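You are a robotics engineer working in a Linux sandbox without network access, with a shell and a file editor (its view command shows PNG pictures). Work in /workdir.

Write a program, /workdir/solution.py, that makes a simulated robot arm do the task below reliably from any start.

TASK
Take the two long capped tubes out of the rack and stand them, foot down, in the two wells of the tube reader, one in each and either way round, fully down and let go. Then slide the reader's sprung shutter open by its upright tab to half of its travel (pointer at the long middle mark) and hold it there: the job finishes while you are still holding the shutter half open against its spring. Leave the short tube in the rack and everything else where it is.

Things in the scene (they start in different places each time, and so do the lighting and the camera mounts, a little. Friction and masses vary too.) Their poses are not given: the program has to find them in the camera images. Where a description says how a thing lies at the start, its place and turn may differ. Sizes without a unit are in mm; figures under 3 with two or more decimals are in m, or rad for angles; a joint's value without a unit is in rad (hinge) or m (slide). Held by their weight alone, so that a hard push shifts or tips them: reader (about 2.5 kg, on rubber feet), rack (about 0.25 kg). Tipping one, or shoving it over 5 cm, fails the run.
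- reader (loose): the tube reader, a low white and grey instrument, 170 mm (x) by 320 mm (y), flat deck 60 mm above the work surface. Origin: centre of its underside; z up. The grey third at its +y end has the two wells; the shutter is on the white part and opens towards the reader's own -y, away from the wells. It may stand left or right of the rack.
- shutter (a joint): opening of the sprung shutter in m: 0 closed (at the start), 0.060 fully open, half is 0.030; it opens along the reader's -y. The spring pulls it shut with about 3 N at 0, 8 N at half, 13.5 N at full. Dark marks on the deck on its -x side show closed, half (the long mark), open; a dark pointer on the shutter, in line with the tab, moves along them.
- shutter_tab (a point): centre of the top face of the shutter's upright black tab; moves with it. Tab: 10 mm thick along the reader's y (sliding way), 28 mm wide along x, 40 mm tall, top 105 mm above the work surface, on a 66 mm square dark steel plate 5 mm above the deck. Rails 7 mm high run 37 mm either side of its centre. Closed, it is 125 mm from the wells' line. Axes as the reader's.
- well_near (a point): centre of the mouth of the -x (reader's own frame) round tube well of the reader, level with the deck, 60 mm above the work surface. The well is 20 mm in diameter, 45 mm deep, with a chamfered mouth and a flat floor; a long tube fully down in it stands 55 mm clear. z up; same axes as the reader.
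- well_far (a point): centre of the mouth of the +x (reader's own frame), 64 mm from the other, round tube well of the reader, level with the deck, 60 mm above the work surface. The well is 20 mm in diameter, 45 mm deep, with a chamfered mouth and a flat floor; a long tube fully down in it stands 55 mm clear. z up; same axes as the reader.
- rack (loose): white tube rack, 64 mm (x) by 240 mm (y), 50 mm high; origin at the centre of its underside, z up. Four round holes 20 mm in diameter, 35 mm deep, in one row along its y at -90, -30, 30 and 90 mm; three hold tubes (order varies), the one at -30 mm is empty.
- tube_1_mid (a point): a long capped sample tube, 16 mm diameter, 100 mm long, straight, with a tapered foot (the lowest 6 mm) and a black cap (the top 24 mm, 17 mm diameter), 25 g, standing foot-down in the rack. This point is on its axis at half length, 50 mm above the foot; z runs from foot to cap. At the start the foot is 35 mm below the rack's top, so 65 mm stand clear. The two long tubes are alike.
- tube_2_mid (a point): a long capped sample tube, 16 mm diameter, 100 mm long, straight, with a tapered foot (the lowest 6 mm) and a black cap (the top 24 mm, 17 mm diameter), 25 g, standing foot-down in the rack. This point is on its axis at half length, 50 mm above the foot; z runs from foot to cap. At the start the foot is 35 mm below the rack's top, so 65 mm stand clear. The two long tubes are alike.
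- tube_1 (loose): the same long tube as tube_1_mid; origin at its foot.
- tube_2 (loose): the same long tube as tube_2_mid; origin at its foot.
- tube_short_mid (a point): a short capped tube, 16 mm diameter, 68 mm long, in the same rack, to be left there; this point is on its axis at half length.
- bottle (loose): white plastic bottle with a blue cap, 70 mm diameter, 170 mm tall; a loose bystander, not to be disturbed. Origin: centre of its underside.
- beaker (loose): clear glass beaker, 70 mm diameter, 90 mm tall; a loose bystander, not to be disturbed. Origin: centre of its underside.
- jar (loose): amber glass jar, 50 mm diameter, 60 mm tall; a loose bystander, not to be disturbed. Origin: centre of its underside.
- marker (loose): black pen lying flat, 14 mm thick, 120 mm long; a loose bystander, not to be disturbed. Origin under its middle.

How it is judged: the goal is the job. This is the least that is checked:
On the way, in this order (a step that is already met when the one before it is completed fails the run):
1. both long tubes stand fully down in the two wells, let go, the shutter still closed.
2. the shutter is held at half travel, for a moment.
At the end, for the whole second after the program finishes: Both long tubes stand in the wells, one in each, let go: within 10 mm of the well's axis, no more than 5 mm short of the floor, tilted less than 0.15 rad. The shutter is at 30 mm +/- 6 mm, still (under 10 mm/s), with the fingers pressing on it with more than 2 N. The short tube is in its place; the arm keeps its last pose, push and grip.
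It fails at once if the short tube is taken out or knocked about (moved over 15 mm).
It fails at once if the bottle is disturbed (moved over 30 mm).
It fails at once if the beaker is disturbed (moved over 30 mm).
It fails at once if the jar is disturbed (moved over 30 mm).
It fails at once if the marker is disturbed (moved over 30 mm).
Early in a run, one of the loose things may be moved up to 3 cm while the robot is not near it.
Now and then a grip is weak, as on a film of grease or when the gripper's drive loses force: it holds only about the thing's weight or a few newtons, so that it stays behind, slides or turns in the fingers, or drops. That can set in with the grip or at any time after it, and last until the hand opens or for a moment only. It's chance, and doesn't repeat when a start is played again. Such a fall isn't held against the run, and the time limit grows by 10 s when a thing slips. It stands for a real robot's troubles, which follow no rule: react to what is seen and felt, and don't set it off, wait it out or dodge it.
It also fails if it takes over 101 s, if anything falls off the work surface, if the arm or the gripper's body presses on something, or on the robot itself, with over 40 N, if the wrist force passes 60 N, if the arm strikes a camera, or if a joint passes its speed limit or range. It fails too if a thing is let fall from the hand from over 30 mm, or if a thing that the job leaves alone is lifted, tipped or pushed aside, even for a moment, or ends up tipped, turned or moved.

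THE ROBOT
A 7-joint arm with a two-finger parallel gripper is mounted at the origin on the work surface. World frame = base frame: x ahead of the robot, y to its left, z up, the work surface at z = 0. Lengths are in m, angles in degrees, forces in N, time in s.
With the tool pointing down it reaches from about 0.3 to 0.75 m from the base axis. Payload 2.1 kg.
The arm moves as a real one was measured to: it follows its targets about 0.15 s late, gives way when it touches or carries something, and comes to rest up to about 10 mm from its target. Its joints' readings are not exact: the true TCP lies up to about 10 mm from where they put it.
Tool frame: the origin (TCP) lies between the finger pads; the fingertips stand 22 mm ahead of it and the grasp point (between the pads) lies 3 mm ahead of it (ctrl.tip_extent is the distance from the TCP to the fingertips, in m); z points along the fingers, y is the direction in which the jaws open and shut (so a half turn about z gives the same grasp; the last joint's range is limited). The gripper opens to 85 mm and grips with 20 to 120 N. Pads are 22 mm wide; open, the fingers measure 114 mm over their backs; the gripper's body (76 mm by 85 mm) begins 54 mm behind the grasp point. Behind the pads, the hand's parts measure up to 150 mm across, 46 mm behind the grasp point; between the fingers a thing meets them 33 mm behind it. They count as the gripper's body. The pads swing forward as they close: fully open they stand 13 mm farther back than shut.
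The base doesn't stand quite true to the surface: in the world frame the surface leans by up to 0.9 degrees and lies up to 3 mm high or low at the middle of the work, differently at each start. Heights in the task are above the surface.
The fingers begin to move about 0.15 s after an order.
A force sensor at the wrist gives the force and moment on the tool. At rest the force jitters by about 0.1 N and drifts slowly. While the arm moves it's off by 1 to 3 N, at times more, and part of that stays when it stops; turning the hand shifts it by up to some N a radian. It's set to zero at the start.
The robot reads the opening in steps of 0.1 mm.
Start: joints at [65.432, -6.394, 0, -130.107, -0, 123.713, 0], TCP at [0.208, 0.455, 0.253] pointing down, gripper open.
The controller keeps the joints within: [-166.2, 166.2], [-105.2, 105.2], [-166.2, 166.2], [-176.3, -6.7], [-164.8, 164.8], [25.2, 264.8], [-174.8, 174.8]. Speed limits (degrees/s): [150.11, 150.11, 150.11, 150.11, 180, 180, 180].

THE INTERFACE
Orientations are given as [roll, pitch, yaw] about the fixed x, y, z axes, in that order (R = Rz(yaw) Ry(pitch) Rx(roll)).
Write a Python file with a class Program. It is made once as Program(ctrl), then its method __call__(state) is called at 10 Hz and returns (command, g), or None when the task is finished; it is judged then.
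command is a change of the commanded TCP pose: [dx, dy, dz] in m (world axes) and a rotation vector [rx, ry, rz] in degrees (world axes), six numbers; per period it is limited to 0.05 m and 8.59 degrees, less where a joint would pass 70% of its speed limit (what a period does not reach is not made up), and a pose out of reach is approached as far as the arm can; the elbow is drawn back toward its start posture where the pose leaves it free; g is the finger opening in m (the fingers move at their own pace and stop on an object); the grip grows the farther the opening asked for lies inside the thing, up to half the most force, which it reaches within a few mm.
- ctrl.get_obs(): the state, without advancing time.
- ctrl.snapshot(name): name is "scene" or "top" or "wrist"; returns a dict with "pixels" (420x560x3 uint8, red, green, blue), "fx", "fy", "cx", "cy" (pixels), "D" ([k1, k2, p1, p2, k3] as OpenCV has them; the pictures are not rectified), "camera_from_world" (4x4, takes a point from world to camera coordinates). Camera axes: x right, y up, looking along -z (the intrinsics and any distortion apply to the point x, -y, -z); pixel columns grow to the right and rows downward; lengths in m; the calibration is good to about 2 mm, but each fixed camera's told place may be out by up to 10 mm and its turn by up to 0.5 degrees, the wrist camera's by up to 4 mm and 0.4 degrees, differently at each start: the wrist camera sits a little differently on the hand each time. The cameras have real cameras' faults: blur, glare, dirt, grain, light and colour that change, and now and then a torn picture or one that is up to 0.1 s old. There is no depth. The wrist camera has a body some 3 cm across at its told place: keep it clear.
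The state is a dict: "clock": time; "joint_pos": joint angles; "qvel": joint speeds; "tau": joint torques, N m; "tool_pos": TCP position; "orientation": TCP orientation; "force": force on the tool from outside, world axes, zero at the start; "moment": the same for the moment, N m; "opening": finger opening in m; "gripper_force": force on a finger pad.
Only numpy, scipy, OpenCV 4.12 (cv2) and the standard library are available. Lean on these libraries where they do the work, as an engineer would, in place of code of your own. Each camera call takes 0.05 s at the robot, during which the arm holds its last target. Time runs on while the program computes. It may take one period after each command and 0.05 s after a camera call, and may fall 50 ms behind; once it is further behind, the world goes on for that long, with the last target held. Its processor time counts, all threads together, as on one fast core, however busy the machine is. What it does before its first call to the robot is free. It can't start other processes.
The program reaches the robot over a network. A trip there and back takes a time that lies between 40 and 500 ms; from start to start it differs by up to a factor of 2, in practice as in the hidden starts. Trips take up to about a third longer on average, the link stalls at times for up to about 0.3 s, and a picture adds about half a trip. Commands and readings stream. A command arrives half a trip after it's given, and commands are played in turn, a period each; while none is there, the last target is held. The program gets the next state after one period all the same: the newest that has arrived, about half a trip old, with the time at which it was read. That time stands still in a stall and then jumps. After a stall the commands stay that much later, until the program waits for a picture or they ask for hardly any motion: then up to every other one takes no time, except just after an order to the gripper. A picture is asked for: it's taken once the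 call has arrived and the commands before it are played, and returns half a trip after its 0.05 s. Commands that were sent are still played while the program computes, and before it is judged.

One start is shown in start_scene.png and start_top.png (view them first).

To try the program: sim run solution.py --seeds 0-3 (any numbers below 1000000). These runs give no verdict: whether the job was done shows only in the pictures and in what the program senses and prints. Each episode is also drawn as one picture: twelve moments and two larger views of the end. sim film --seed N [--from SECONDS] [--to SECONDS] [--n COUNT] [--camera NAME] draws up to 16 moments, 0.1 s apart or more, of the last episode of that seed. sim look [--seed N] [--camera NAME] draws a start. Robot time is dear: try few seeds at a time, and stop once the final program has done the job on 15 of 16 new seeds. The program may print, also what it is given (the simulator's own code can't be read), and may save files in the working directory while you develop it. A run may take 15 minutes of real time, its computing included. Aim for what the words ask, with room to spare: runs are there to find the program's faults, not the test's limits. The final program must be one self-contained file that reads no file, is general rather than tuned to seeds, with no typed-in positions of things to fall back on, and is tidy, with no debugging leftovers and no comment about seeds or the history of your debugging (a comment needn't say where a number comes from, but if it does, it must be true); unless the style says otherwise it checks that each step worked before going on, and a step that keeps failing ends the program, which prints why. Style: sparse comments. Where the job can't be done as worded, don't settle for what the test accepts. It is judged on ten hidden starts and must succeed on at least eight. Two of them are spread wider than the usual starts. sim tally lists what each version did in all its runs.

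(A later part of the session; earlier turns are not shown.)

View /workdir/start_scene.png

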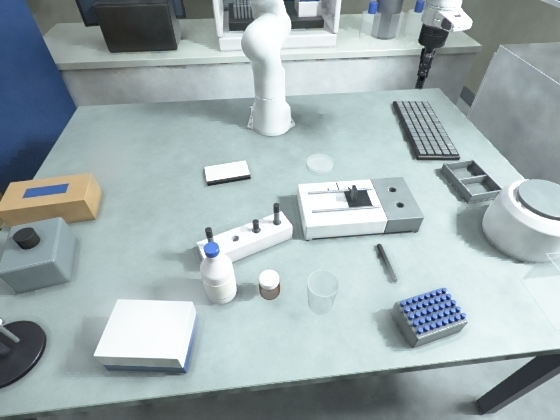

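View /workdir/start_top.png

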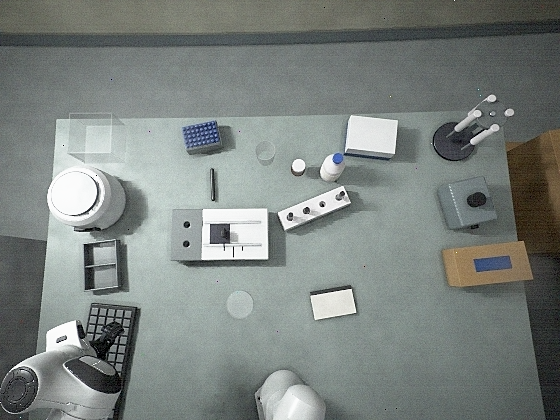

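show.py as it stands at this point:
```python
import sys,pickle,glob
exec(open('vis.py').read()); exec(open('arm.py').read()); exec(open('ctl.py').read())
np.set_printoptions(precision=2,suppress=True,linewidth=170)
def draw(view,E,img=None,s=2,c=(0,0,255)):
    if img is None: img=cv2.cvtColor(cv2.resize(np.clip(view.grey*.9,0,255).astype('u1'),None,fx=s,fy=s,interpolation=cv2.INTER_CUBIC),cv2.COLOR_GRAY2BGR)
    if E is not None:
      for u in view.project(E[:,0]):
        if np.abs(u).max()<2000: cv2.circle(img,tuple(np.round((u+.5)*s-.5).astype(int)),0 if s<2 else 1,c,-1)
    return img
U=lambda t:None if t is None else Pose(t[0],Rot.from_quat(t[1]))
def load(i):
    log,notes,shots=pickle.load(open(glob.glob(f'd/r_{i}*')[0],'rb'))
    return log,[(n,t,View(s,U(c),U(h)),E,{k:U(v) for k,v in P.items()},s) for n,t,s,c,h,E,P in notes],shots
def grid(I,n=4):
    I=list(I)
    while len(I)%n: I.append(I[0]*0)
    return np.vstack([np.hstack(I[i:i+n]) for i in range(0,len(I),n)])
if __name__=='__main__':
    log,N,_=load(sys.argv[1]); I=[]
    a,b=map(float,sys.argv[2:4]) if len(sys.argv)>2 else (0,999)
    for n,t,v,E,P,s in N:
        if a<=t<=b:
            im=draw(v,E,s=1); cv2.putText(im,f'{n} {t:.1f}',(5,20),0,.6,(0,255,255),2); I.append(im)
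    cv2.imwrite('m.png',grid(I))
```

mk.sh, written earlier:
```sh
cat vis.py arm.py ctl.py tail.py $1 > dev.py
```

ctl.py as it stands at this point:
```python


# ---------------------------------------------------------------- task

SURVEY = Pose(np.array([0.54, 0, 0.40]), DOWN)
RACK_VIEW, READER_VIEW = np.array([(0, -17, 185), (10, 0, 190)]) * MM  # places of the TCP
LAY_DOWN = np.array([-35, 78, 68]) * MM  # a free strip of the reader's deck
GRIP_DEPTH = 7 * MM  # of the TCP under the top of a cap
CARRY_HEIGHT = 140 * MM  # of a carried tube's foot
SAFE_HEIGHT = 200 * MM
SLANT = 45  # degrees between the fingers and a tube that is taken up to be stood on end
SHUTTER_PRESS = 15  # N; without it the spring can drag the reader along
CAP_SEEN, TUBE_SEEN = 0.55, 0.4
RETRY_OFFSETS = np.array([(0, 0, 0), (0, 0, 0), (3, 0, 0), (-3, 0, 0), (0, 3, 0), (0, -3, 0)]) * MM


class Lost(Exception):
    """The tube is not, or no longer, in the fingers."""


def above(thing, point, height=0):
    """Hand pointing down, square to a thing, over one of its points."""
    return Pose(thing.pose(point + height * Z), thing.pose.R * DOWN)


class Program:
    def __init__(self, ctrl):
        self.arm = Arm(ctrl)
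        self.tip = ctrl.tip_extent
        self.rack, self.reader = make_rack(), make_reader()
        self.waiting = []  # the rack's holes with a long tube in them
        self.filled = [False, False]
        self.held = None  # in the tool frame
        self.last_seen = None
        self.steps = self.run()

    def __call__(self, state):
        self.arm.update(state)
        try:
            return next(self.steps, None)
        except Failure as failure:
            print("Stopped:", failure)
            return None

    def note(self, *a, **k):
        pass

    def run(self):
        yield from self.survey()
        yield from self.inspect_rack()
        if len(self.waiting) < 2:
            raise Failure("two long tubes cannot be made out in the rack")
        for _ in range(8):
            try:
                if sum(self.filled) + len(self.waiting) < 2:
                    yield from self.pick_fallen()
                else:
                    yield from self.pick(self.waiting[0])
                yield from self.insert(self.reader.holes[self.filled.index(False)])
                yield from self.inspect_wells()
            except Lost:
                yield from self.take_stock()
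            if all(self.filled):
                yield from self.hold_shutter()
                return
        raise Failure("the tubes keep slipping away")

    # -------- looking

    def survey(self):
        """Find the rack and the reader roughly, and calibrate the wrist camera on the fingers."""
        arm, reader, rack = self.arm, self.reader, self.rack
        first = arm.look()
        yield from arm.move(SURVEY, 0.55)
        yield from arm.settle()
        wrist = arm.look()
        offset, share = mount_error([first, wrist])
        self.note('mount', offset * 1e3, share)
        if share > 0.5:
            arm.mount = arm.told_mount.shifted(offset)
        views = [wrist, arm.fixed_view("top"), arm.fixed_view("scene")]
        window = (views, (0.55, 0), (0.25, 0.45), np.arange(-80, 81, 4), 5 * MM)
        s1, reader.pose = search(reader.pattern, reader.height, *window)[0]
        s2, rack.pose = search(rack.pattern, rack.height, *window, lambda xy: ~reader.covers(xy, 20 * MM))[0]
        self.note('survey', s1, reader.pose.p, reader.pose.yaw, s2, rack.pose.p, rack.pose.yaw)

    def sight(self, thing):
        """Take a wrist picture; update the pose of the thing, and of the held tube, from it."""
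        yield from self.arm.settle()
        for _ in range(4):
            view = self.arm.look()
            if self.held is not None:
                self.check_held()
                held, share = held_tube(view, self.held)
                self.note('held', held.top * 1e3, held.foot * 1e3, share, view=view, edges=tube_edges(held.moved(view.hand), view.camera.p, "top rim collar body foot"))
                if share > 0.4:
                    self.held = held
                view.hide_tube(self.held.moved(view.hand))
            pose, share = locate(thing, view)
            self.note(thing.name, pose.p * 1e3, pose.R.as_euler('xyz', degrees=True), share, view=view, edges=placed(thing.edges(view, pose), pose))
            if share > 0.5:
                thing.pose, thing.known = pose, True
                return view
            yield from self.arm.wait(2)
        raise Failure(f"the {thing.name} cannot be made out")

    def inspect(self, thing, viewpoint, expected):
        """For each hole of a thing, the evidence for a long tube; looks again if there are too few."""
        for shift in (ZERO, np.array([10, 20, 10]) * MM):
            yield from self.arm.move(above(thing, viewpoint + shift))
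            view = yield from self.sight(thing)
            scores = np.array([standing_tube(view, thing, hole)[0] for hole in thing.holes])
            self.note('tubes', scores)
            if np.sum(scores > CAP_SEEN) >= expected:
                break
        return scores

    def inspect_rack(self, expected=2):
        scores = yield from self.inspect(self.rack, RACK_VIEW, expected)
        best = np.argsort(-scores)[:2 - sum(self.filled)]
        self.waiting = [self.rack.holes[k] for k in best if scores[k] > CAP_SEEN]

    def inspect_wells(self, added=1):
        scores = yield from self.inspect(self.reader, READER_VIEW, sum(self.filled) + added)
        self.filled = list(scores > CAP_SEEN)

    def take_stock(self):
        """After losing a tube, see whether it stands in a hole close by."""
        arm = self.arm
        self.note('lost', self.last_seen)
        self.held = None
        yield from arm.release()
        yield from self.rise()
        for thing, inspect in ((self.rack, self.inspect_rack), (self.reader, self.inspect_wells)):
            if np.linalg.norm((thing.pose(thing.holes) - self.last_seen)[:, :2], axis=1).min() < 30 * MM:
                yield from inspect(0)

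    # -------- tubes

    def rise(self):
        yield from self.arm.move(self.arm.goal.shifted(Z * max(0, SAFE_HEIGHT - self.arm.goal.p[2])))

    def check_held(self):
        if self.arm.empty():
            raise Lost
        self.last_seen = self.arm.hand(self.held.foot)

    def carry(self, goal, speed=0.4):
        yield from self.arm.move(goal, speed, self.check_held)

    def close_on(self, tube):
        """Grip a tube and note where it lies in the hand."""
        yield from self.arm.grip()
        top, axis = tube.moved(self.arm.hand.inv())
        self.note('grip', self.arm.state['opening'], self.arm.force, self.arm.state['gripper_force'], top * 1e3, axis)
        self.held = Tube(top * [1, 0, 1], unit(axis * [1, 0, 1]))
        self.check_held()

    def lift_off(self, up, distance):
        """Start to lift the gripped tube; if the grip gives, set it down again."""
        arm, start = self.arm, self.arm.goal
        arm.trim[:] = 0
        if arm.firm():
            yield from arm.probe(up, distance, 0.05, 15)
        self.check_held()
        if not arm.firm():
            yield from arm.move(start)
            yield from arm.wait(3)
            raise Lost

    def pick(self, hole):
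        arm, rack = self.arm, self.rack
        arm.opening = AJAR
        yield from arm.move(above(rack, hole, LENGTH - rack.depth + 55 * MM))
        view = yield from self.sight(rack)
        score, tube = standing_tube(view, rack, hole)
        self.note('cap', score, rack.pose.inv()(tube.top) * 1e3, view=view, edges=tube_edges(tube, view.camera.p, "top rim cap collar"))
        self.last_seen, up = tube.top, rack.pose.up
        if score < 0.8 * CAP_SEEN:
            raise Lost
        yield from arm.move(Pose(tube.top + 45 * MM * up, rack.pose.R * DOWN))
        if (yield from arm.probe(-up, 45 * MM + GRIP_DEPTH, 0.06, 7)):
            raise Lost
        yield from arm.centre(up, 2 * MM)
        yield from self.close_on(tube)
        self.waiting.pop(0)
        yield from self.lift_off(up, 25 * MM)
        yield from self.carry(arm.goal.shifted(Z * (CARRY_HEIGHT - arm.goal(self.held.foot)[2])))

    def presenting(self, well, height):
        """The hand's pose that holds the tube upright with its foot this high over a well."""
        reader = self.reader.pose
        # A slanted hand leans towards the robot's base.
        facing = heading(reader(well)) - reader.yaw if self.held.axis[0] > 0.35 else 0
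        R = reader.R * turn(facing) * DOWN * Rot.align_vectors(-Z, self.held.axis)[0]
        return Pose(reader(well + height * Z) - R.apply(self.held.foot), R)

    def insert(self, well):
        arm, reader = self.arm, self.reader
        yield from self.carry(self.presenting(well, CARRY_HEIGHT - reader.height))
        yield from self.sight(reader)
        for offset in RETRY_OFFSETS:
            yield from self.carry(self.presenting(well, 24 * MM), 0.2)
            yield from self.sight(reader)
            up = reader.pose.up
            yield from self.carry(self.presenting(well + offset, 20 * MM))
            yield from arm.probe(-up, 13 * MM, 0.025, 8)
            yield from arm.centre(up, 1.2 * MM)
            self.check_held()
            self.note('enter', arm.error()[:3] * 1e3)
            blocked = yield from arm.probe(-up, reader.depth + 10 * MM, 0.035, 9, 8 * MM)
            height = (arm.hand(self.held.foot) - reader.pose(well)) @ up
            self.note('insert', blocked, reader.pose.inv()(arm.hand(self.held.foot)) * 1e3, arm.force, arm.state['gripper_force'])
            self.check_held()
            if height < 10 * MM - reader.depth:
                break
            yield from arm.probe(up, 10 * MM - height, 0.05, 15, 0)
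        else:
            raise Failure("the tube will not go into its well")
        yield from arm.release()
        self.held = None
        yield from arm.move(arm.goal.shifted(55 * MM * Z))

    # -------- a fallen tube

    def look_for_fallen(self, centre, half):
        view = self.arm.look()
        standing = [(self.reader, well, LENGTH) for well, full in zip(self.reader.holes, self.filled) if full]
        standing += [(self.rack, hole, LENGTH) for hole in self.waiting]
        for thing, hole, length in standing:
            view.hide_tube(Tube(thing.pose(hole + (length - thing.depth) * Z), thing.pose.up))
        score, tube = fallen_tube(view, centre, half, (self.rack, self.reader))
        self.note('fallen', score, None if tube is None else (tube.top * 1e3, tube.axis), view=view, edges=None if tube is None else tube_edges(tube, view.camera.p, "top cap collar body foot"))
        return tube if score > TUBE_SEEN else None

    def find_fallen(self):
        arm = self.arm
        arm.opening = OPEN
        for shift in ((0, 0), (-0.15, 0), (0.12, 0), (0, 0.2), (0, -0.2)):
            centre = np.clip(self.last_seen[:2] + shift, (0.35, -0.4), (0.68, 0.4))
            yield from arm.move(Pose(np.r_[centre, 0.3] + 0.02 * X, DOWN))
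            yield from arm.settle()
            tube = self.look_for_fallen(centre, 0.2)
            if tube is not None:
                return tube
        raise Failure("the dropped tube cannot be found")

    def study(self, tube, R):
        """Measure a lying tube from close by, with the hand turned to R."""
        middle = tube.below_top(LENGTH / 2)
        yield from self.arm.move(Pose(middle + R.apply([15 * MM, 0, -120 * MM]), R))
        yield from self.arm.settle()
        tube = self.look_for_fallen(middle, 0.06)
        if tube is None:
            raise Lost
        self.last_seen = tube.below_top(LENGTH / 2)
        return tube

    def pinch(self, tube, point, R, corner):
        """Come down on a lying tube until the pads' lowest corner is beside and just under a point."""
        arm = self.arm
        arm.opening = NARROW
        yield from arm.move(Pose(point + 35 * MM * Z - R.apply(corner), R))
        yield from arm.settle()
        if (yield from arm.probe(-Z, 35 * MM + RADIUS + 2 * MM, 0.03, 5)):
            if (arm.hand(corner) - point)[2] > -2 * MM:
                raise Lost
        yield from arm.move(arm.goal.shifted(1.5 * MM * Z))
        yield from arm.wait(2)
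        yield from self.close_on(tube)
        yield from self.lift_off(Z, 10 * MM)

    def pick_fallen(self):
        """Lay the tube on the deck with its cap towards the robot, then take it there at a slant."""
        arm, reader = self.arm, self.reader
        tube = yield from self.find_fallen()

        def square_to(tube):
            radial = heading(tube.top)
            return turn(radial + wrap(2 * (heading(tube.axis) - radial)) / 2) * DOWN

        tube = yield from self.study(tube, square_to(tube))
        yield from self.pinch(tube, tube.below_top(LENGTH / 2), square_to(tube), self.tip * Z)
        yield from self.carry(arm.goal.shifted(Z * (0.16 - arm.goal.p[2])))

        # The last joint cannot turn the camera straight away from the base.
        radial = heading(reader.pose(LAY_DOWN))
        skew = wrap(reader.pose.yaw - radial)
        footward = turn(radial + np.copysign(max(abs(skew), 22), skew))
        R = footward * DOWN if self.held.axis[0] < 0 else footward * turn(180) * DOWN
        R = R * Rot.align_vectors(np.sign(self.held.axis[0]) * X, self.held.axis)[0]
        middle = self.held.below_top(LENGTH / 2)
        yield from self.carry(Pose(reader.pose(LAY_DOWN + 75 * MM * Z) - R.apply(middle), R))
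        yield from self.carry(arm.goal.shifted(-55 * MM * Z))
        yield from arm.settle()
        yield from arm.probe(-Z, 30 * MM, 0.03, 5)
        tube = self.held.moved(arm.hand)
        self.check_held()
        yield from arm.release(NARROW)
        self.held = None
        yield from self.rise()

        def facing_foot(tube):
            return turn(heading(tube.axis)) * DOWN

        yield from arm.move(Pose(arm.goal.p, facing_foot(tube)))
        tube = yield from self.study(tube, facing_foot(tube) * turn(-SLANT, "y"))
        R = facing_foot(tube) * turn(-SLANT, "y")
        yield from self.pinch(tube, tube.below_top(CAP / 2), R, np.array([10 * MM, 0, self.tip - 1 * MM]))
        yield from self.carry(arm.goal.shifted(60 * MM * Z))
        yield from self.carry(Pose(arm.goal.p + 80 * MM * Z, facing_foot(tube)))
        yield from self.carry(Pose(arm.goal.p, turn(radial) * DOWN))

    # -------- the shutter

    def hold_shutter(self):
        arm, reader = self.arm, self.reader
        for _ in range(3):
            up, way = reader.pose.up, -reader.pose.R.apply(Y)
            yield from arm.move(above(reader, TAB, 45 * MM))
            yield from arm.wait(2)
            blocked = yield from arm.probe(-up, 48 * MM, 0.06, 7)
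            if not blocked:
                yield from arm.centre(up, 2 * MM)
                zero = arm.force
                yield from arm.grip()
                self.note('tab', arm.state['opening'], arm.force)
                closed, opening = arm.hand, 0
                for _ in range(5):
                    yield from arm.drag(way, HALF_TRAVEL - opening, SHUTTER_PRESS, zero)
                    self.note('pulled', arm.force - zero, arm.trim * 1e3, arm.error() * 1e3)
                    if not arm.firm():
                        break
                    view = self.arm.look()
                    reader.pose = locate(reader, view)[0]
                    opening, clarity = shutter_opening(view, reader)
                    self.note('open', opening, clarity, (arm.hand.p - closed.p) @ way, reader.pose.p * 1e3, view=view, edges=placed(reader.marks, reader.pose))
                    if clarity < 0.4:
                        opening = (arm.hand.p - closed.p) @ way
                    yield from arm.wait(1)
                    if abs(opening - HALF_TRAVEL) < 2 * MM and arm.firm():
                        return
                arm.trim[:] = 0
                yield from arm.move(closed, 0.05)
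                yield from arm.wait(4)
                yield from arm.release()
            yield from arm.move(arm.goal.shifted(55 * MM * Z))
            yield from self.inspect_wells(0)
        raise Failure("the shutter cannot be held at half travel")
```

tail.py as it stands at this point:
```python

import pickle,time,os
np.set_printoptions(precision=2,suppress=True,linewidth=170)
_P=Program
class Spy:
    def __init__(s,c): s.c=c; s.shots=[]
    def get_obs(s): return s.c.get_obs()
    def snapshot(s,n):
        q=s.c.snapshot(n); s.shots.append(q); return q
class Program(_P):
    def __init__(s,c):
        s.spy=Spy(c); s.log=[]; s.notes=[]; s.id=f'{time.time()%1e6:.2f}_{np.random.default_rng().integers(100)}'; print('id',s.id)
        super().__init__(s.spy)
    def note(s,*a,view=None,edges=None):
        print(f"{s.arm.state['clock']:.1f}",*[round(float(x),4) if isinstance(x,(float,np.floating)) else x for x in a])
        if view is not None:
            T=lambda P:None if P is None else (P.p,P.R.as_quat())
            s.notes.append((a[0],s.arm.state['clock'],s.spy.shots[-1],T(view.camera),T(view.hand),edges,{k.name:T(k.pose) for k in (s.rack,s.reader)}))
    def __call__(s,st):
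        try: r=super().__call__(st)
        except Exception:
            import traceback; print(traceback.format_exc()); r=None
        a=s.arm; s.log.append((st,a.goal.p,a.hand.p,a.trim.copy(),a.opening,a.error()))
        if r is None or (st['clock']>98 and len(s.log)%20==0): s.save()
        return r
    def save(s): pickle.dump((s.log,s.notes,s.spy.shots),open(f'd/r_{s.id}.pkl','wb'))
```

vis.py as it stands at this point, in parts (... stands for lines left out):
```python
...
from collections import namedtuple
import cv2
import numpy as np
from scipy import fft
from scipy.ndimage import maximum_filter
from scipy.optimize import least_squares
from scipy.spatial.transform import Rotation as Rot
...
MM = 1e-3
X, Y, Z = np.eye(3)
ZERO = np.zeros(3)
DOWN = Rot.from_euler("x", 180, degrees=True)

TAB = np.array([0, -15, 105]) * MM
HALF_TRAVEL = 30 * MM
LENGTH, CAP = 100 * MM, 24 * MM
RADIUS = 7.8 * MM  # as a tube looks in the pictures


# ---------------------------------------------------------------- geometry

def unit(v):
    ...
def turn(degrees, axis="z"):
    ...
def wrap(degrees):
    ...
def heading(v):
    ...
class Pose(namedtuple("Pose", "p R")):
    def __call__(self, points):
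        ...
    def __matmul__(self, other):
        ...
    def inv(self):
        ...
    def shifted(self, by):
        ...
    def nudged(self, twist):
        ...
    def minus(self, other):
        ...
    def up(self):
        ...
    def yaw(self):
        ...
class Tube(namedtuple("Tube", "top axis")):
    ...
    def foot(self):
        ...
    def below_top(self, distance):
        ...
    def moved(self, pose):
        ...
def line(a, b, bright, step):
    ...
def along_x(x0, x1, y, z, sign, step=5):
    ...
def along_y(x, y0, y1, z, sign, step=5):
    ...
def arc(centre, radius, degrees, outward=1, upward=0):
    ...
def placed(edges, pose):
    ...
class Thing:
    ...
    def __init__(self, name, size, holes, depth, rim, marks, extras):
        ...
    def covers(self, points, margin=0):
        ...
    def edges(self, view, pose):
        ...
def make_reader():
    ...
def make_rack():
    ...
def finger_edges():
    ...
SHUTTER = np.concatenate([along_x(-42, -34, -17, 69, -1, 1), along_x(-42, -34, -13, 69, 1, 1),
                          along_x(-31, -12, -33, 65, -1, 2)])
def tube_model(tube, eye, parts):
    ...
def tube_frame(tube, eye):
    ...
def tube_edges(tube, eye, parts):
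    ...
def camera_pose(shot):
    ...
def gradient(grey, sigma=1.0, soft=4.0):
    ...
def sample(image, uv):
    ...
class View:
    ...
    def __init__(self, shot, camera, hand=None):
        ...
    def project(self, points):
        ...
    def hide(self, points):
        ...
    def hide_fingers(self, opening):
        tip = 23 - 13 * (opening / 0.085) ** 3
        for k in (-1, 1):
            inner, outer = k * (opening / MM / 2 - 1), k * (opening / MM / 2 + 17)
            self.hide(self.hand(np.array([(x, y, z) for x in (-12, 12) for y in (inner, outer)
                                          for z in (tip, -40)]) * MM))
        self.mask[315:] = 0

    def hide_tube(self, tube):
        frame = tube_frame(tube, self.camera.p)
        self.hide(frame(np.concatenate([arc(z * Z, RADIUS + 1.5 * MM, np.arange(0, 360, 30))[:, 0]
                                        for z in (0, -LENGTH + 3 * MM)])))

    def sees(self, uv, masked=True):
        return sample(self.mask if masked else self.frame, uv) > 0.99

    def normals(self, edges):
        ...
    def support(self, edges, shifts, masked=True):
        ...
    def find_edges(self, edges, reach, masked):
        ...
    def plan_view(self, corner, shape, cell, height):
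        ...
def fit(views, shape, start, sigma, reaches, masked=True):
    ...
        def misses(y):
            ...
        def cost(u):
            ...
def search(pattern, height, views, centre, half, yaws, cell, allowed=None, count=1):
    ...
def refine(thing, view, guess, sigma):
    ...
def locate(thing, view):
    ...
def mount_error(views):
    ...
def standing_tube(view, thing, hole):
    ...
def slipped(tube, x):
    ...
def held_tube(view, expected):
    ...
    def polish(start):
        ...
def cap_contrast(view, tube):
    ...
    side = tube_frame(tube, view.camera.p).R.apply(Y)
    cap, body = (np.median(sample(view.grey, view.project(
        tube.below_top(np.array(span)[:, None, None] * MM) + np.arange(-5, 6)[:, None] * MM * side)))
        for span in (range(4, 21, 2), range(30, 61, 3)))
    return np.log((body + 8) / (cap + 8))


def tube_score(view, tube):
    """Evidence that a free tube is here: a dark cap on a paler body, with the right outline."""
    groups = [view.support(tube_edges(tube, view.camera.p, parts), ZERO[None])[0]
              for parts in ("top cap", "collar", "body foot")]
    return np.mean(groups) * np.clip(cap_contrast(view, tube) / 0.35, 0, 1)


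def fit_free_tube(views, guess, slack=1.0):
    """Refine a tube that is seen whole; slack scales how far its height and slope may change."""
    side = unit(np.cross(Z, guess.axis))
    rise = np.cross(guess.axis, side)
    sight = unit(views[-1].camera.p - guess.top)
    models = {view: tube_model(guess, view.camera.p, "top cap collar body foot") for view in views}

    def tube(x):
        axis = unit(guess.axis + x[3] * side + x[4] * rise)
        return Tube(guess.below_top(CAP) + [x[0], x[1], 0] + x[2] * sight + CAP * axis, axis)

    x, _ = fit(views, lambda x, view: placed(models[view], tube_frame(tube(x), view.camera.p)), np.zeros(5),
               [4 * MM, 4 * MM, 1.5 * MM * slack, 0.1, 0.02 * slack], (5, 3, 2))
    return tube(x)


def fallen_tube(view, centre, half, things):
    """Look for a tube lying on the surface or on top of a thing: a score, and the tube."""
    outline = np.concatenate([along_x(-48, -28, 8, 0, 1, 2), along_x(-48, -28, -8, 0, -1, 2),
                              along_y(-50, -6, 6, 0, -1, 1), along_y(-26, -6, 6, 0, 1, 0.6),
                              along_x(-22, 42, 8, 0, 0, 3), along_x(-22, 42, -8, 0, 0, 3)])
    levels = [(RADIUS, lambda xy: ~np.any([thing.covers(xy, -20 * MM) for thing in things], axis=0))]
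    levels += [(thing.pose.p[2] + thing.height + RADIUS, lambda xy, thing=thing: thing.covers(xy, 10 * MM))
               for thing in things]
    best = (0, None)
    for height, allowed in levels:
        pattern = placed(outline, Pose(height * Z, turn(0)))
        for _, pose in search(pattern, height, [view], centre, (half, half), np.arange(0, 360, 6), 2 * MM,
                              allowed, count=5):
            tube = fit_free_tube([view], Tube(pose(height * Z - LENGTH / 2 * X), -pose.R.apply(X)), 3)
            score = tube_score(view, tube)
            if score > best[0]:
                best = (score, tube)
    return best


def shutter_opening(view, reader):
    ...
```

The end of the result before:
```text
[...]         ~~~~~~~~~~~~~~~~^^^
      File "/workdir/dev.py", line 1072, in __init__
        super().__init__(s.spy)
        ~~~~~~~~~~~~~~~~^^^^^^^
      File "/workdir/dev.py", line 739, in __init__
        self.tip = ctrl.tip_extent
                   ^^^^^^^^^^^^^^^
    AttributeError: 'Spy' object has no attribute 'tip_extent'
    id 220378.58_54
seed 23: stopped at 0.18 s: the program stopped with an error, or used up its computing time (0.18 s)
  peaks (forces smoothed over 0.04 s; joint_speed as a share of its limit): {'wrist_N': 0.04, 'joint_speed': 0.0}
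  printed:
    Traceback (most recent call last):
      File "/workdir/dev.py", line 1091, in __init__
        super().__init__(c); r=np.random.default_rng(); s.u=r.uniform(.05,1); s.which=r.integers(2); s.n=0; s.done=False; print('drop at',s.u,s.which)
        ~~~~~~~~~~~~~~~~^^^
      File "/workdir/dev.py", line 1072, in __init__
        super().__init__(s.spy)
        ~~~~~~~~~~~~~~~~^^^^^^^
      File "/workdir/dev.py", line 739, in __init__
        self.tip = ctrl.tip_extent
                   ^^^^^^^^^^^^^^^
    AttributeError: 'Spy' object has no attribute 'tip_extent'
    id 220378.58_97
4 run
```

```bash
cd /workdir; sed -i 's/s.c=c; s.shots=\[\]/s.c=c; s.shots=[]; s.tip_extent=c.tip_extent/' tail.py; cat > t.py <<'E'
from show import *
import time
I=[]
log,N,_=load('218166.01')
for n,t,v,E,P,s in N:
    if t in [x[1] for x in N[-3:]] or (n=='lifted'):
        rk,rd=make_rack(),make_reader();rk.pose=P['rack'];rd.pose=P['reader'];v.hide_fingers(.04)
        t0=time.process_time();sc,tb=fallen_tube(v,v.hand.p,.2,(rk,rd));print(t,sc,tb,time.process_time()-t0)
        I.append(draw(v,None if tb is None else tube_edges(tb,v.camera.p,'top cap collar body foot'),s=1))
for f in sorted(glob.glob('d/a_*')):
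    log,p=pickle.load(open(f,'rb'));rk,rd=make_rack(),make_reader()
    for th in(rk,rd): th.pose=search(th.pattern,th.height,[View(q,camera_pose(q)) for q in p[:3]],(.55,0),(.25,.45),np.arange(-60,61,4),.005)[0][1]
    v=View(p[2],camera_pose(p[2]));v.mask[280:]=0
    sc,tb=fallen_tube(v,(.6,.1),.2,(rk,rd));print(sc,tb)
    I.append(draw(v,None if tb is None else tube_edges(tb,v.camera.p,'top cap collar body foot'),s=1))
cv2.imwrite('m.png',grid(I,3))
E
python3 t.py
```

View /workdir/m.png

```text
16.1917 0.7108095879104174 Tube(top=array([ 0.52, -0.15,  0.01]), axis=array([-0.97,  0.16, -0.15])) 3.1993176720000003
41.7 0.6219551281812686 Tube(top=array([ 0.52, -0.09,  0.  ]), axis=array([-0.95, -0.28, -0.1 ])) 2.5591900460000003
56.725 0.7940237588073161 Tube(top=array([0.5 , 0.16, 0.07]), axis=array([-0.47, -0.88,  0.01])) 2.2211898679999997
61.4583 0.8544164463330602 Tube(top=array([0.5 , 0.16, 0.07]), axis=array([-0.44, -0.9 , -0.01])) 2.6689112050000006
64.9 0.7315897641463701 Tube(top=array([0.5 , 0.17, 0.07]), axis=array([-0.43, -0.9 , -0.12])) 3.0569973029999993
0.756401670500095 Tube(top=array([0.55, 0.16, 0.01]), axis=array([-0.32, -0.95, -0.07]))
0.6394950803798745 Tube(top=array([0.47, 0.09, 0.01]), axis=array([-0.21, -0.97, -0.09]))
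0.7073692465001349 Tube(top=array([ 0.49, -0.  ,  0.06]), axis=array([-0.31,  0.95, -0.03]))
0.8343834342266407 Tube(top=array([ 0.43, -0.02,  0.06]), axis=array([-0.23,  0.96,  0.14]))
0.6237720836046478 Tube(top=array([ 0.58, -0.01,  0.01]), axis=array([-0.23, -0.97,  0.05]))
```

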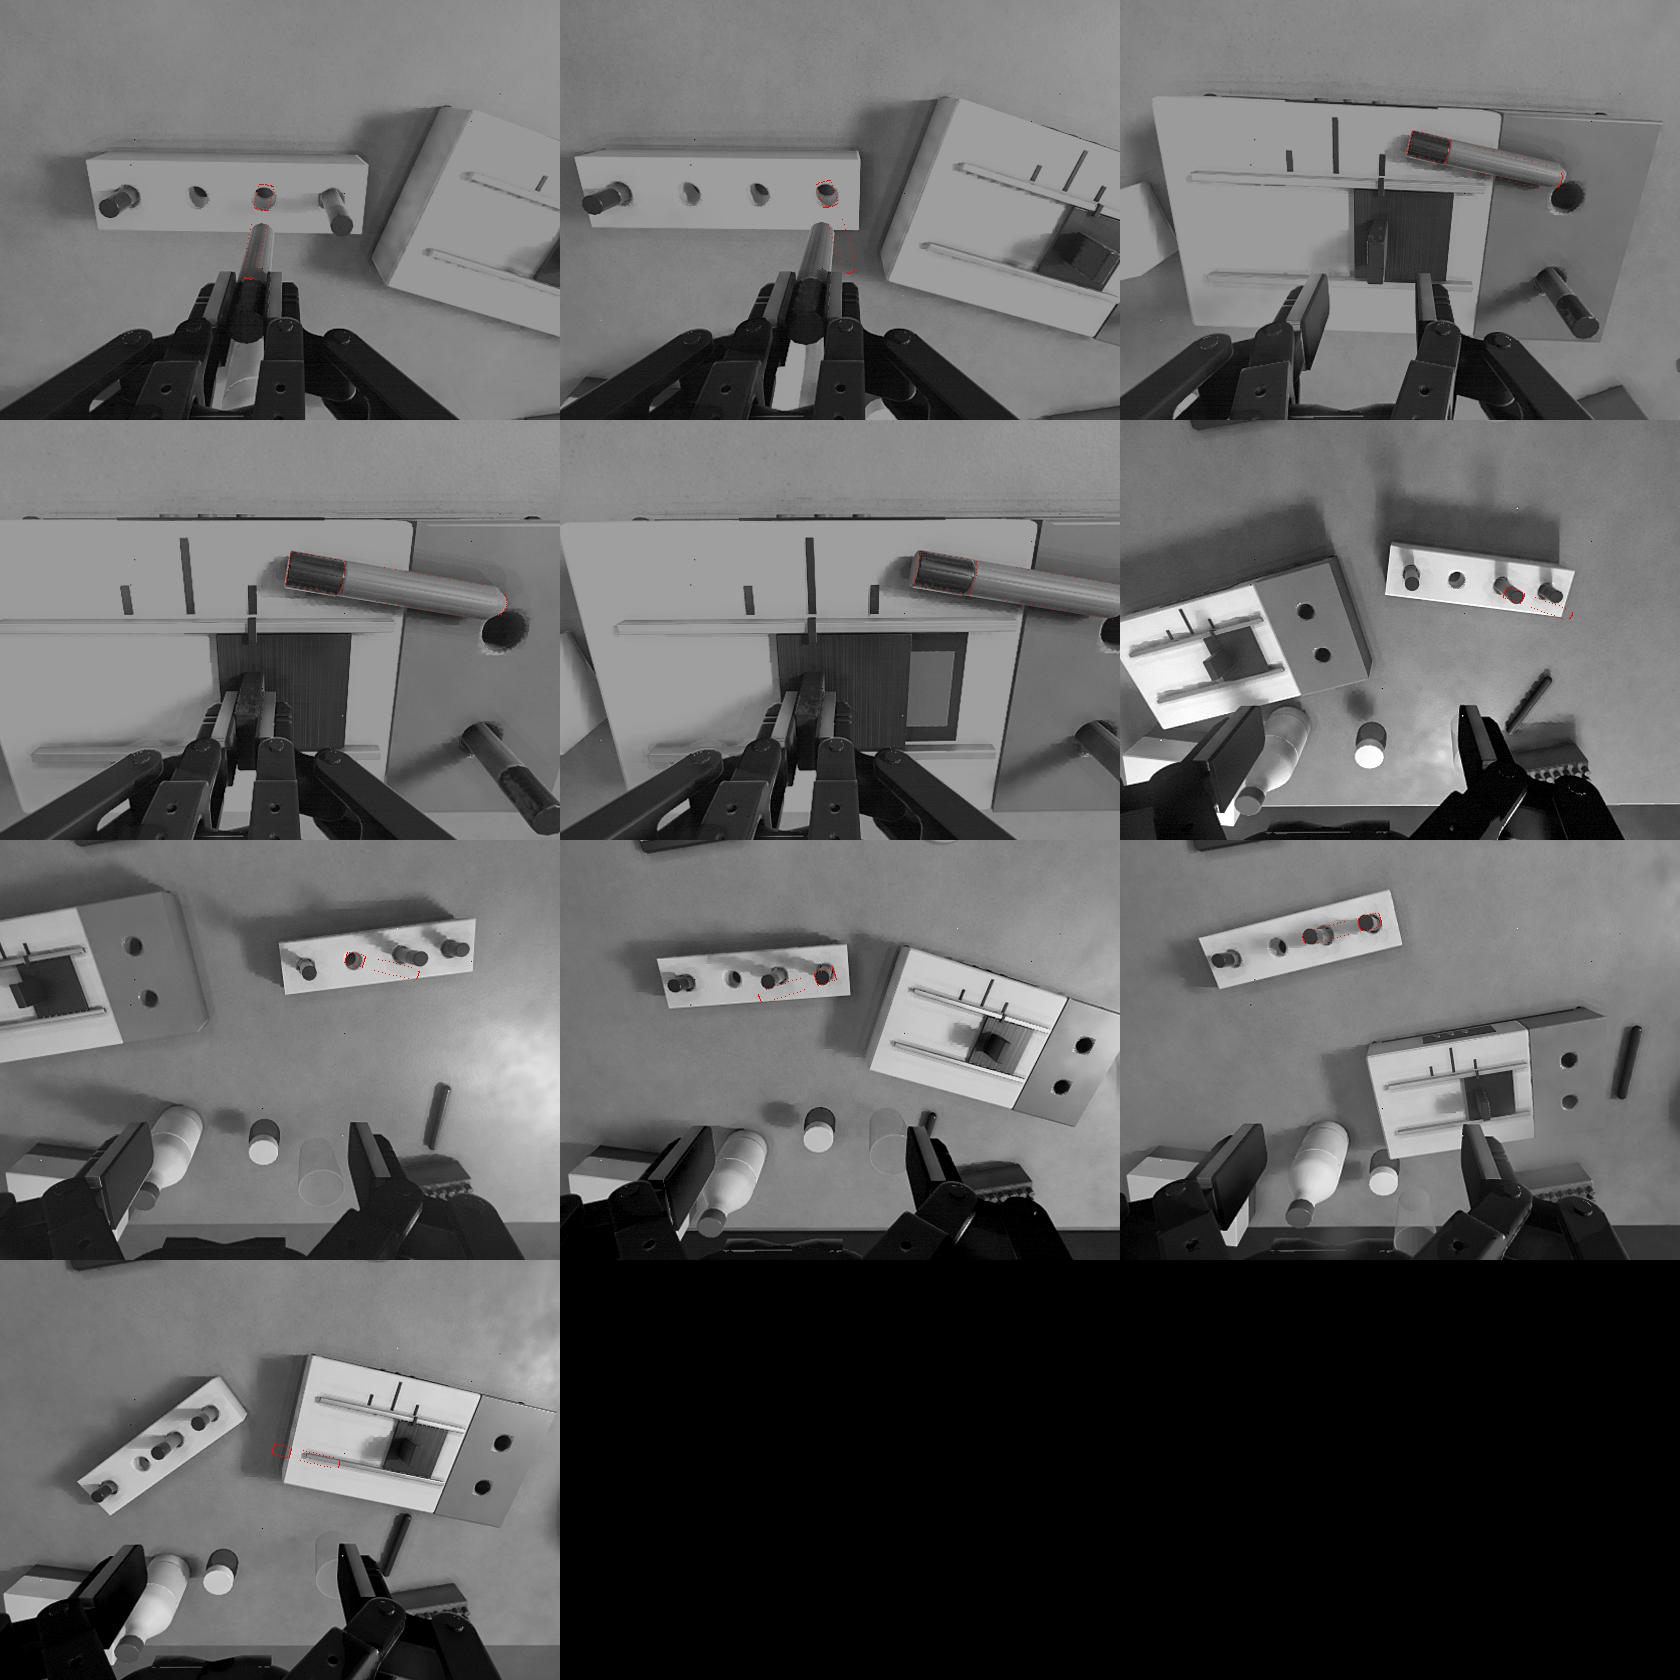

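```bash
cd /workdir; python3 - <<'E'
s=open('vis.py').read()
a=s.index("def tube_score");b=s.index("def fit_free_tube")
s=s[:a]+'''def tube_score(view, tube):
    """Evidence that a free tube is here: a dark cap on a paler body, and every part of its outline."""
    groups = []
    for parts, pieces in (("top", 1), ("collar", 1), ("cap", 2), ("body", 2)):
        for edges in np.split(tube_edges(tube, view.camera.p, parts), pieces):
            seen = view.sees(view.project(edges[None, :, 0])).mean()
            groups.append(view.support(edges, ZERO[None])[0] / max(seen, 0.6))
    return (np.mean(groups) + np.mean(sorted(groups)[:2])) / 2 * np.clip(cap_contrast(view, tube) / 0.35, 0, 1)


'''+s[b:]
s=s.replace("thing.covers(xy, -20 * MM) for","thing.covers(xy) for")
s=s.replace("""    def hide_tube(self, tube):
        frame = tube_frame(tube, self.camera.p)
        self.hide(frame(np.concatenate([arc(z * Z, RADIUS + 1.5 * MM, np.arange(0, 360, 30))[:, 0]
                                        for z in (0, -LENGTH + 3 * MM)])))""","""    def hide_tube(self, tube, length=LENGTH - 3 * MM, radius=RADIUS + 1.5 * MM):
        rings = [arc(z * Z, radius, np.arange(0, 360, 30))[:, 0] for z in (0, -length)]
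        self.hide(tube_frame(tube, self.camera.p)(np.concatenate(rings)))""")
s=s.replace("LENGTH, CAP = 100 * MM, 24 * MM","LENGTH, SHORT_LENGTH, CAP = 100 * MM, 68 * MM, 24 * MM")
open('vis.py','w').write(s)
s=open('ctl.py').read()
a=s.index("        standing = [(self.reader");b=s.index("        score, tube = fallen_tube")
s=s[:a]+'''        in_rack = [LENGTH if k in self.waiting else SHORT_LENGTH for k in range(len(self.rack.holes))]
        for thing, lengths in ((self.rack, in_rack), (self.reader, np.multiply(self.filled, LENGTH))):
            for hole, length in zip(thing.holes, lengths):
                clear = max(length - thing.depth, 0)
                view.hide_tube(Tube(thing.pose(hole + clear * Z), thing.pose.up), clear, 13 * MM)
'''+s[b:]
s=s.replace("[self.rack.holes[k] for k in best if","[k for k in best if").replace("self.pick(self.waiting[0])","self.pick(self.rack.holes[self.waiting[0]])")
open('ctl.py','w').write(s)
s=open('t.py').read()
s=s.replace("t0=time.process_time();","hide(v,rk,rd);t0=time.process_time();").replace("    sc,tb=fallen_tube(v,(.6","    rk.pose=locate(rk,v)[0];hide(v,rk,rd);sc,tb=fallen_tube(v,(.6")
s=s.replace("I=[]","""I=[]
def hide(v,rk,rd):
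    for th,c in((rk,.065),(rd,0)):
        for h in th.holes: v.hide_tube(Tube(th.pose(h+c*Z),Z),c,.013)""")
open('t.py','w').write(s)
E
python3 t.py; sh mk.sh drop.py; sim run dev.py --seeds 20-23 > o.txt; cut -c1-170 o.txt
```

```text
16.1917 0.42790582071594985 Tube(top=array([ 0.64, -0.19,  0.01]), axis=array([ 0.9 , -0.44, -0.  ])) 2.688334889
41.7 0.49941223228814613 Tube(top=array([ 0.65, -0.1 ,  0.01]), axis=array([ 0.99, -0.08,  0.06])) 3.0627482200000005
56.725 0.7219009392737287 Tube(top=array([0.5 , 0.16, 0.07]), axis=array([-0.5 , -0.87, -0.01])) 2.7628049059999995
61.4583 0.2849026157673166 Tube(top=array([0.5 , 0.16, 0.07]), axis=array([-0.34, -0.94, -0.04])) 2.5714273609999996
64.9 0.8579125514762054 Tube(top=array([0.5 , 0.17, 0.07]), axis=array([-0.43, -0.9 , -0.13])) 2.6317277399999988
0.4150987453648901 Tube(top=array([ 0.65, -0.13,  0.01]), axis=array([-0.65, -0.76, -0.06]))
0.5095596725924451 Tube(top=array([0.44, 0.2 , 0.05]), axis=array([ 0.  ,  1.  , -0.07]))
0.32990403304491217 Tube(top=array([0.49, 0.05, 0.07]), axis=array([-0.32, -0.95,  0.01]))
0.45040774860374444 Tube(top=array([0.56, 0.1 , 0.07]), axis=array([ 0.19, -0.98, -0.05]))
0.4631459472218731 Tube(top=array([0.69, 0.18, 0.01]), axis=array([ 0.15, -0.99,  0.01]))
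seed 20: ran (84.88 s, 6.44 s of it while the program computed)
  peaks (forces smoothed over 0.04 s; joint_speed as a share of its limit): {'wrist_N': 16.61, 'joint_speed': 0.67}
  printed:
    id 220563.84_66
    drop at 0.3785711156561825 0
    2.7 mount [ 0.43 -0.06  3.06] 0.9884
    2.7 survey 0.7773 [ 0.5  -0.23  0.  ] 4.0 0.6969 [0.57 0.14 0.  ] 12.0
    5.3 rack [570.48 147.14   1.43] [-0.05 -0.29 13.74] 0.9091
    5.3 tubes [0.91 0.08 0.89 0.37]
    6.4 rack [570.57 147.09   0.64] [-0.12 -0.35 13.66] 0.8611
    6.4 cap 0.9217 [ -0.15 -88.75 115.01]
    8.8 grip 0.0149 [ 0.67 -0.47  0.72] 58.3915 [ -1.4    0.43 -10.38] [ 0.   -0.02 -1.  ]
    DROP 10.725
    11.4 lost [ 0.54 -0.08  0.14]
    13.3 fallen 0.7621 (array([420.37,   6.21,   6.41]), array([-0.41, -0.91, -0.  ]))
    15.9 fallen 0.6653 (array([420.52,   8.73,   4.16]), array([-0.42, -0.91, -0.01]))
    19.5 grip 0.0136 [ 0.03  0.32 -0.18] 58.345 [-51.17  -1.73  21.48] [-1.    0.    0.01]
    32.5 fallen 0.4633 (array([ 409.61, -158.  ,   59.99]), array([-1.  , -0.07, -0.01]))
    35.8 lost [ 0.46 -0.15  0.06]
    40.7 fallen 0.7413 (array([ 404.67, -154.49,   64.29]), array([-1.  , -0.02,  0.05]))
    43.0 fallen 0.6021 (array([ 404.71, -157.65,   67.24]), array([-1.  ,  0.01,  0.01]))
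    46.0 lost [ 0.45 -0.16  0.07]
    48.2 fallen 0.5633 (array([ 404.61, -156.36,   62.98]), array([-1.  , -0.06,  0.02]))
    50.3 fallen 0.4714 (array([ 404.56, -155.34,   65.81]), array([-1.  ,  0.01, -0.04]))
    53.2 lost [ 0.45 -0.16  0.07]
    55.4 fallen 0.6198 (array([ 404.46, -156.2 ,   68.08]), array([-1.,  0.,  0.]))
    57.6 fallen 0.6115 (array([ 404.43, -151.48,   65.21]), array([-1.  , -0.07, -0.03]))
    60.6 lost [ 0.45 -0.15  0.07]
    62.9 fallen 0.5339 (array([ 404.88, -156.38,   62.56]), array([-1.  ,  0.01,  0.03]))
    65.1 fallen 0.4292 (array([ 404.61, -155.43,   63.29]), array([-1.  ,  0.01,  0.  ]))
    68.0 lost [ 0.45 -0.16  0.06]
    70.1 fallen 0.5949 (array([ 404.73, -156.4 ,   67.23]), array([-1.  , -0.05, -0.01]))
    72.3 fallen 0.3511 (array([ 404.82, -155.56,   65.12]), array([-1.  , -0.05, -0.03]))
    72.3 lost [ 0.45 -0.16  0.06]
    74.3 fallen 0.6275 (array([ 404.59, -156.61,   67.65]), array([-1.  , -0.05, -0.  ]))
    76.4 fallen 0.4478 (array([ 456.5 , -148.64,   73.7 ]), array([-0.04,  1.  ,  0.06]))
    81.8 grip 0.0 [ 0.84 -1.55 -0.16] 0.0 [-48.57  -0.12  24.26] [-1.   -0.01 -0.05]
    81.8 lost [ 0.46 -0.2   0.07]
    Stopped: the tubes keep slipping away
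seed 21: ran (66.09 s, 4.77 s of it while the program computed)
  peaks (forces smoothed over 0.04 s; joint_speed as a share of its limit): {'wrist_N': 9.38, 'joint_speed': 0.64}
  printed:
    id 220564.13_35
    drop at 0.8429449265178209 0
    2.8 mount [ 1.31 -0.12  2.21] 0.9709
    2.8 survey 0.7223 [0.49 0.29 0.  ] -16.0 0.8269 [ 0.57 -0.24  0.  ] -40.0
    5.6 rack [ 565.85 -244.49    5.76] [ -0.1   -0.17 -41.15] 0.9221
    5.6 tubes [0.45 0.17 0.79 0.89]
    7.1 rack [ 566.35 -243.77    6.25] [ -0.13  -0.18 -41.13] 0.9159
    7.1 cap 0.9219 [  0.53  90.45 114.96]
    9.5 grip 0.0149 [ 0.18 -0.36  0.5 ] 58.3913 [ -0.67   0.65 -10.75] [ 0.01 -0.01 -1.  ]
    DROP 12.9
    14.3 lost [0.54 0.33 0.14]
    16.5 fallen 0.7203 (array([551.94, 457.78,  64.67]), array([ 0.06,  1.  , -0.01]))
    19.2 fallen 0.4997 (array([549.75, 456.24,  68.2 ]), array([-0.07,  1.  , -0.  ]))
    23.1 grip 0.0137 [ 0.28  0.15 -0.18] 58.3853 [48.99  0.36 16.7 ] [ 1. -0.  0.]
    30.7 fallen 0.4851 (array([436.58, 397.38,  62.79]), array([0.44, 0.89, 0.09]))
    34.6 lost [0.41 0.35 0.06]
    37.5 fallen 0.4805 (array([427.1 , 389.25,  62.85]), array([-0.92,  0.4 , -0.05]))
    39.4 fallen 0.5505 (array([426.14, 389.79,  64.03]), array([-0.9 ,  0.44,  0.  ]))
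    42.1 lost [0.47 0.37 0.06]
    44.3 fallen 0.6938 (array([428.2 , 400.16,  63.9 ]), array([-0.85,  0.53, -0.01]))
    46.3 fallen 0.3628 (array([440.96, 395.99,   9.86]), array([0.55, 0.83, 0.05]))
    46.3 lost [0.47 0.37 0.06]
    48.5 fallen 0.5801 (array([427.91, 399.79,  65.72]), array([-0.85,  0.52, -0.03]))
    50.4 fallen 0.3215 (array([439.69, 396.96,   9.53]), array([0.52, 0.85, 0.06]))
    50.4 lost [0.47 0.37 0.06]
    52.8 fallen 0.7141 (array([428.32, 400.08,  62.82]), array([-0.85,  0.53, -0.  ]))
    54.9 fallen 0.3022 (array([434.14, 405.63,  66.96]), array([ 0.21,  0.98, -0.03]))
    54.9 lost [0.47 0.37 0.06]
    57.2 fallen 0.6525 (array([427.93, 399.75,  65.99]), array([-0.85,  0.52, -0.03]))
    59.3 fallen 0.2985 (array([438.44, 397.48,   9.12]), array([0.5 , 0.86, 0.07]))
    59.3 lost [0.47 0.37 0.06]
    61.4 fallen 0.6377 (array([428.26, 400.04,  63.39]), array([-0.85,  0.52, -0.01]))
    63.6 fallen 0.3362 (array([441.36, 396.14,  12.02]), array([0.55, 0.83, 0.05]))
    63.6 lost [0.47 0.37 0.06]
    Stopped: the tubes keep slipping away
seed 22: stopped at 101.01 s: out of time (101.01 s, 3.29 s of it while the program computed)
  peaks (forces smoothed over 0.04 s; joint_speed as a share of its limit): {'wrist_N': 10.58, 'joint_speed': 0.7}
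  printed:
    id 220563.79_0
    drop at 0.5129558379976301 0
    2.8 mount [-1.18  0.21  0.7 ] 0.9709
    2.8 survey 0.7148 [ 0.62 -0.14  0.  ] 8.0 0.7382 [0.53 0.24 0.  ] -4.0
    5.8 rack [529.04 236.69  -0.6 ] [-0.08 -0.1  -4.84] 0.9286
    5.8 tubes [0.49 0.21 0.84 0.87]
    7.5 rack [529.15 237.21   0.38] [-0.09 -0.12 -4.82] 0.913
    7.5 cap 0.8526 [  0.68  90.14 114.98]
    10.1 grip 0.0149 [0.38 0.3  0.24] 58.3919 [ -1.1   -0.   -10.44] [ 0.02  0.   -1.  ]
    DROP 12.2917
    13.0 lost [0.61 0.05 0.14]
    14.8 fallen 0.5616 (array([681.82,  37.53,   9.58]), array([ 0.48, -0.88,  0.01]))
    17.4 fallen 0.4369 (array([687.72,  30.91,   3.52]), array([ 0.57, -0.82, -0.02]))
    21.8 grip 0.0137 [ 0.04  0.33 -0.17] 57.9759 [48.71  3.88 20.21] [1.   0.01 0.02]
    32.8 fallen 0.3384 (array([549.64, -75.62,  70.21]), array([0.08, 1.  , 0.04]))
    32.8 lost [ 0.62 -0.05  0.07]
    37.9 reader [ 641.69 -149.8     0.34] [-0.07  0.37  5.55] 0.9372
    37.9 tubes [-0.01  0.14]
    41.1 fallen 0.8761 (array([533.22, -76.59,  64.45]), array([-0.97, -0.23,  0.02]))
    43.6 fallen 0.7652 (array([534.64, -76.03,  63.68]), array([-0.97, -0.24,  0.03]))
    46.8 lost [ 0.58 -0.06  0.06]
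    49.3 reader [ 641.52 -149.98    0.48] [-0.05  0.39  5.49] 0.9469
    49.3 tubes [0.  0.2]
    51.3 fallen 0.8688 (array([533.88, -76.39,  62.13]), array([-0.97, -0.23,  0.02]))
    53.7 fallen 0.8013 (array([534.3 , -75.79,  65.33]), array([-0.97, -0.23, -0.  ]))
    57.8 grip 0.0135 [-0.06  0.16 -0.15] 58.6675 [-51.23  -0.39  21.56] [-1. -0. -0.]
    69.8 fallen 0.6432 (array([553.45, -87.56,  65.43]), array([-0.97, -0.25,  0.  ]))
    74.7 grip 0.0102 [ 0.55 -0.19  1.7 ] 57.2732 [25.01  3.69 12.93] [ 0.7  -0.   -0.71]
    83.0 held [25.59  0.01 14.04] [-49.87   2.58  79.61] 0.7397
    83.0 reader [ 642.79 -149.65   -0.02] [-0.12  0.38  5.56] 0.9604
    84.7 held [25.83  0.15 14.32] [-50.05   2.4   79.41] 0.7123
    84.7 reader [ 642.88 -149.66   -0.14] [-0.15  0.36  5.52] 0.8837
    87.5 enter [-0.89 -0.07  2.16]
    90.6 insert False [ 31.1  110.04  13.88] [0.4  0.11 4.22] 57.225
    94.9 reader [ 641.49 -150.04    0.38] [-0.1   0.39  5.46] 0.9388
    94.9 tubes [0.75 0.16]
    97.6 rack [529.2  236.9   -0.51] [-0.08 -0.14 -4.84] 0.9805
    97.6 cap 0.8418 [  0.99  30.32 114.99]
seed 23: ran (53.1 s, 0.42 s of it while the program computed)
  peaks (forces smoothed over 0.04 s; joint_speed as a share of its limit): {'wrist_N': 17.63, 'joint_speed': 0.29}
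  printed:
    id 220564.04_13
    drop at 0.0805709010829922 0
    2.7 mount [-0.5   0.11  4.79] 0.9593
    2.7 survey 0.7005 [0.53 0.1  0.  ] -12.0 0.7639 [ 0.59 -0.21  0.  ] -4.0
    5.4 rack [ 592.46 -208.26    7.08] [-0.04 -0.34 -2.13] 0.8896
    5.4 tubes [0.33 0.13 0.89 0.93]
    6.8 rack [ 591.88 -207.4     8.42] [-0.05 -0.37 -2.18] 0.9217
    6.8 cap 0.8946 [ -0.4   90.31 114.96]
    9.6 grip 0.0148 [-0.66 -2.15  2.47] 58.4808 [ -1.72   1.81 -10.41] [ 0.   -0.01 -1.  ]
    11.2 lost [ 0.59 -0.12  0.05]
    14.1 rack [ 592.66 -207.29    7.35] [-0.05 -0.45 -2.18] 0.9091
    14.1 tubes [0.38 0.1  0.9  0.73]
    15.6 rack [ 592.54 -206.88    7.32] [-0.01 -0.54 -2.2 ] 0.9026
    15.6 cap 0.9155 [ -0.15  30.65 114.97]
    17.9 grip 0.0149 [-0.72 -0.9   0.5 ] 58.4295 [ -1.28  -0.46 -10.22] [ 0.   -0.01 -1.  ]
    DROP 17.8583
    21.6 held [ -0.97   0.01 -11.13] [-2.29  1.9  88.84] 0.411
    21.6 reader [523.08 102.42   3.4 ] [ -0.12   0.15 -13.5 ] 0.972
    22.8 held [-0.98  0.83 17.65] [  4.49   3.56 117.46] 0.6438
    22.8 reader [522.76 102.23   2.87] [ -0.15   0.14 -13.54] 0.9059
    25.0 enter [ 1.71 -1.12 -1.8 ]
    26.8 insert False [ 34.76 112.03  23.87] [-0.8  -0.78 -0.82] 60.1487
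    29.1 reader [522.82 101.63   3.13] [ -0.14   0.05 -13.42] 0.9636
    29.1 tubes [0.93 0.13]
    31.0 rack [ 591.56 -193.79    8.77] [-0.02 -0.06  1.31] 0.8593
    31.0 cap 0.8127 [  7.93  87.49 115.02]
    33.4 grip 0.0148 [-0.77 -0.92  2.11] 58.386 [ -0.98   0.59 -10.54] [ 0.1   0.03 -0.99]
    37.0 held [-0.24 -0.17 -9.01] [-10.81  -1.59  90.42] 0.589
    37.0 reader [522.59 102.82   4.03] [ -0.12   0.04 -13.42] 0.9581
    38.4 held [ 0.71 -0.15 -8.33] [-10.68  -1.58  91.01] 0.7945
    38.4 reader [521.77 103.5    4.59] [ -0.12   0.03 -13.47] 0.9083
    40.9 enter [0.46 0.59 2.4 ]
    42.8 insert True [-31.17 108.69  14.68] [-2.45 -2.25  9.45] 60.0321
    45.6 reader [522.84 101.64   3.21] [ -0.12  -0.04 -13.4 ] 0.9231
    45.6 tubes [0.92 0.91]
    48.6 tab 0.0091 [-4.17 -2.67  5.02]
    51.2 pulled [ 1.88  7.98 15.23] [ -7.55 -10.23 -21.     7.31  -3.69   4.31] [  0.55  -0.38   4.25 -11.12  24.22  -3.33]
    51.2 open 0.0298 0.8788 0.0299 [522.53 100.67   1.69]
seed 20 drawn, picture: /workdir/pics/film_28_20.png
seed 21 drawn, picture: /workdir/pics/film_28_21.png
seed 22 drawn, picture: /workdir/pics/film_28_22.png
seed 23 drawn, picture: /workdir/pics/film_28_23.png
4 run
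```

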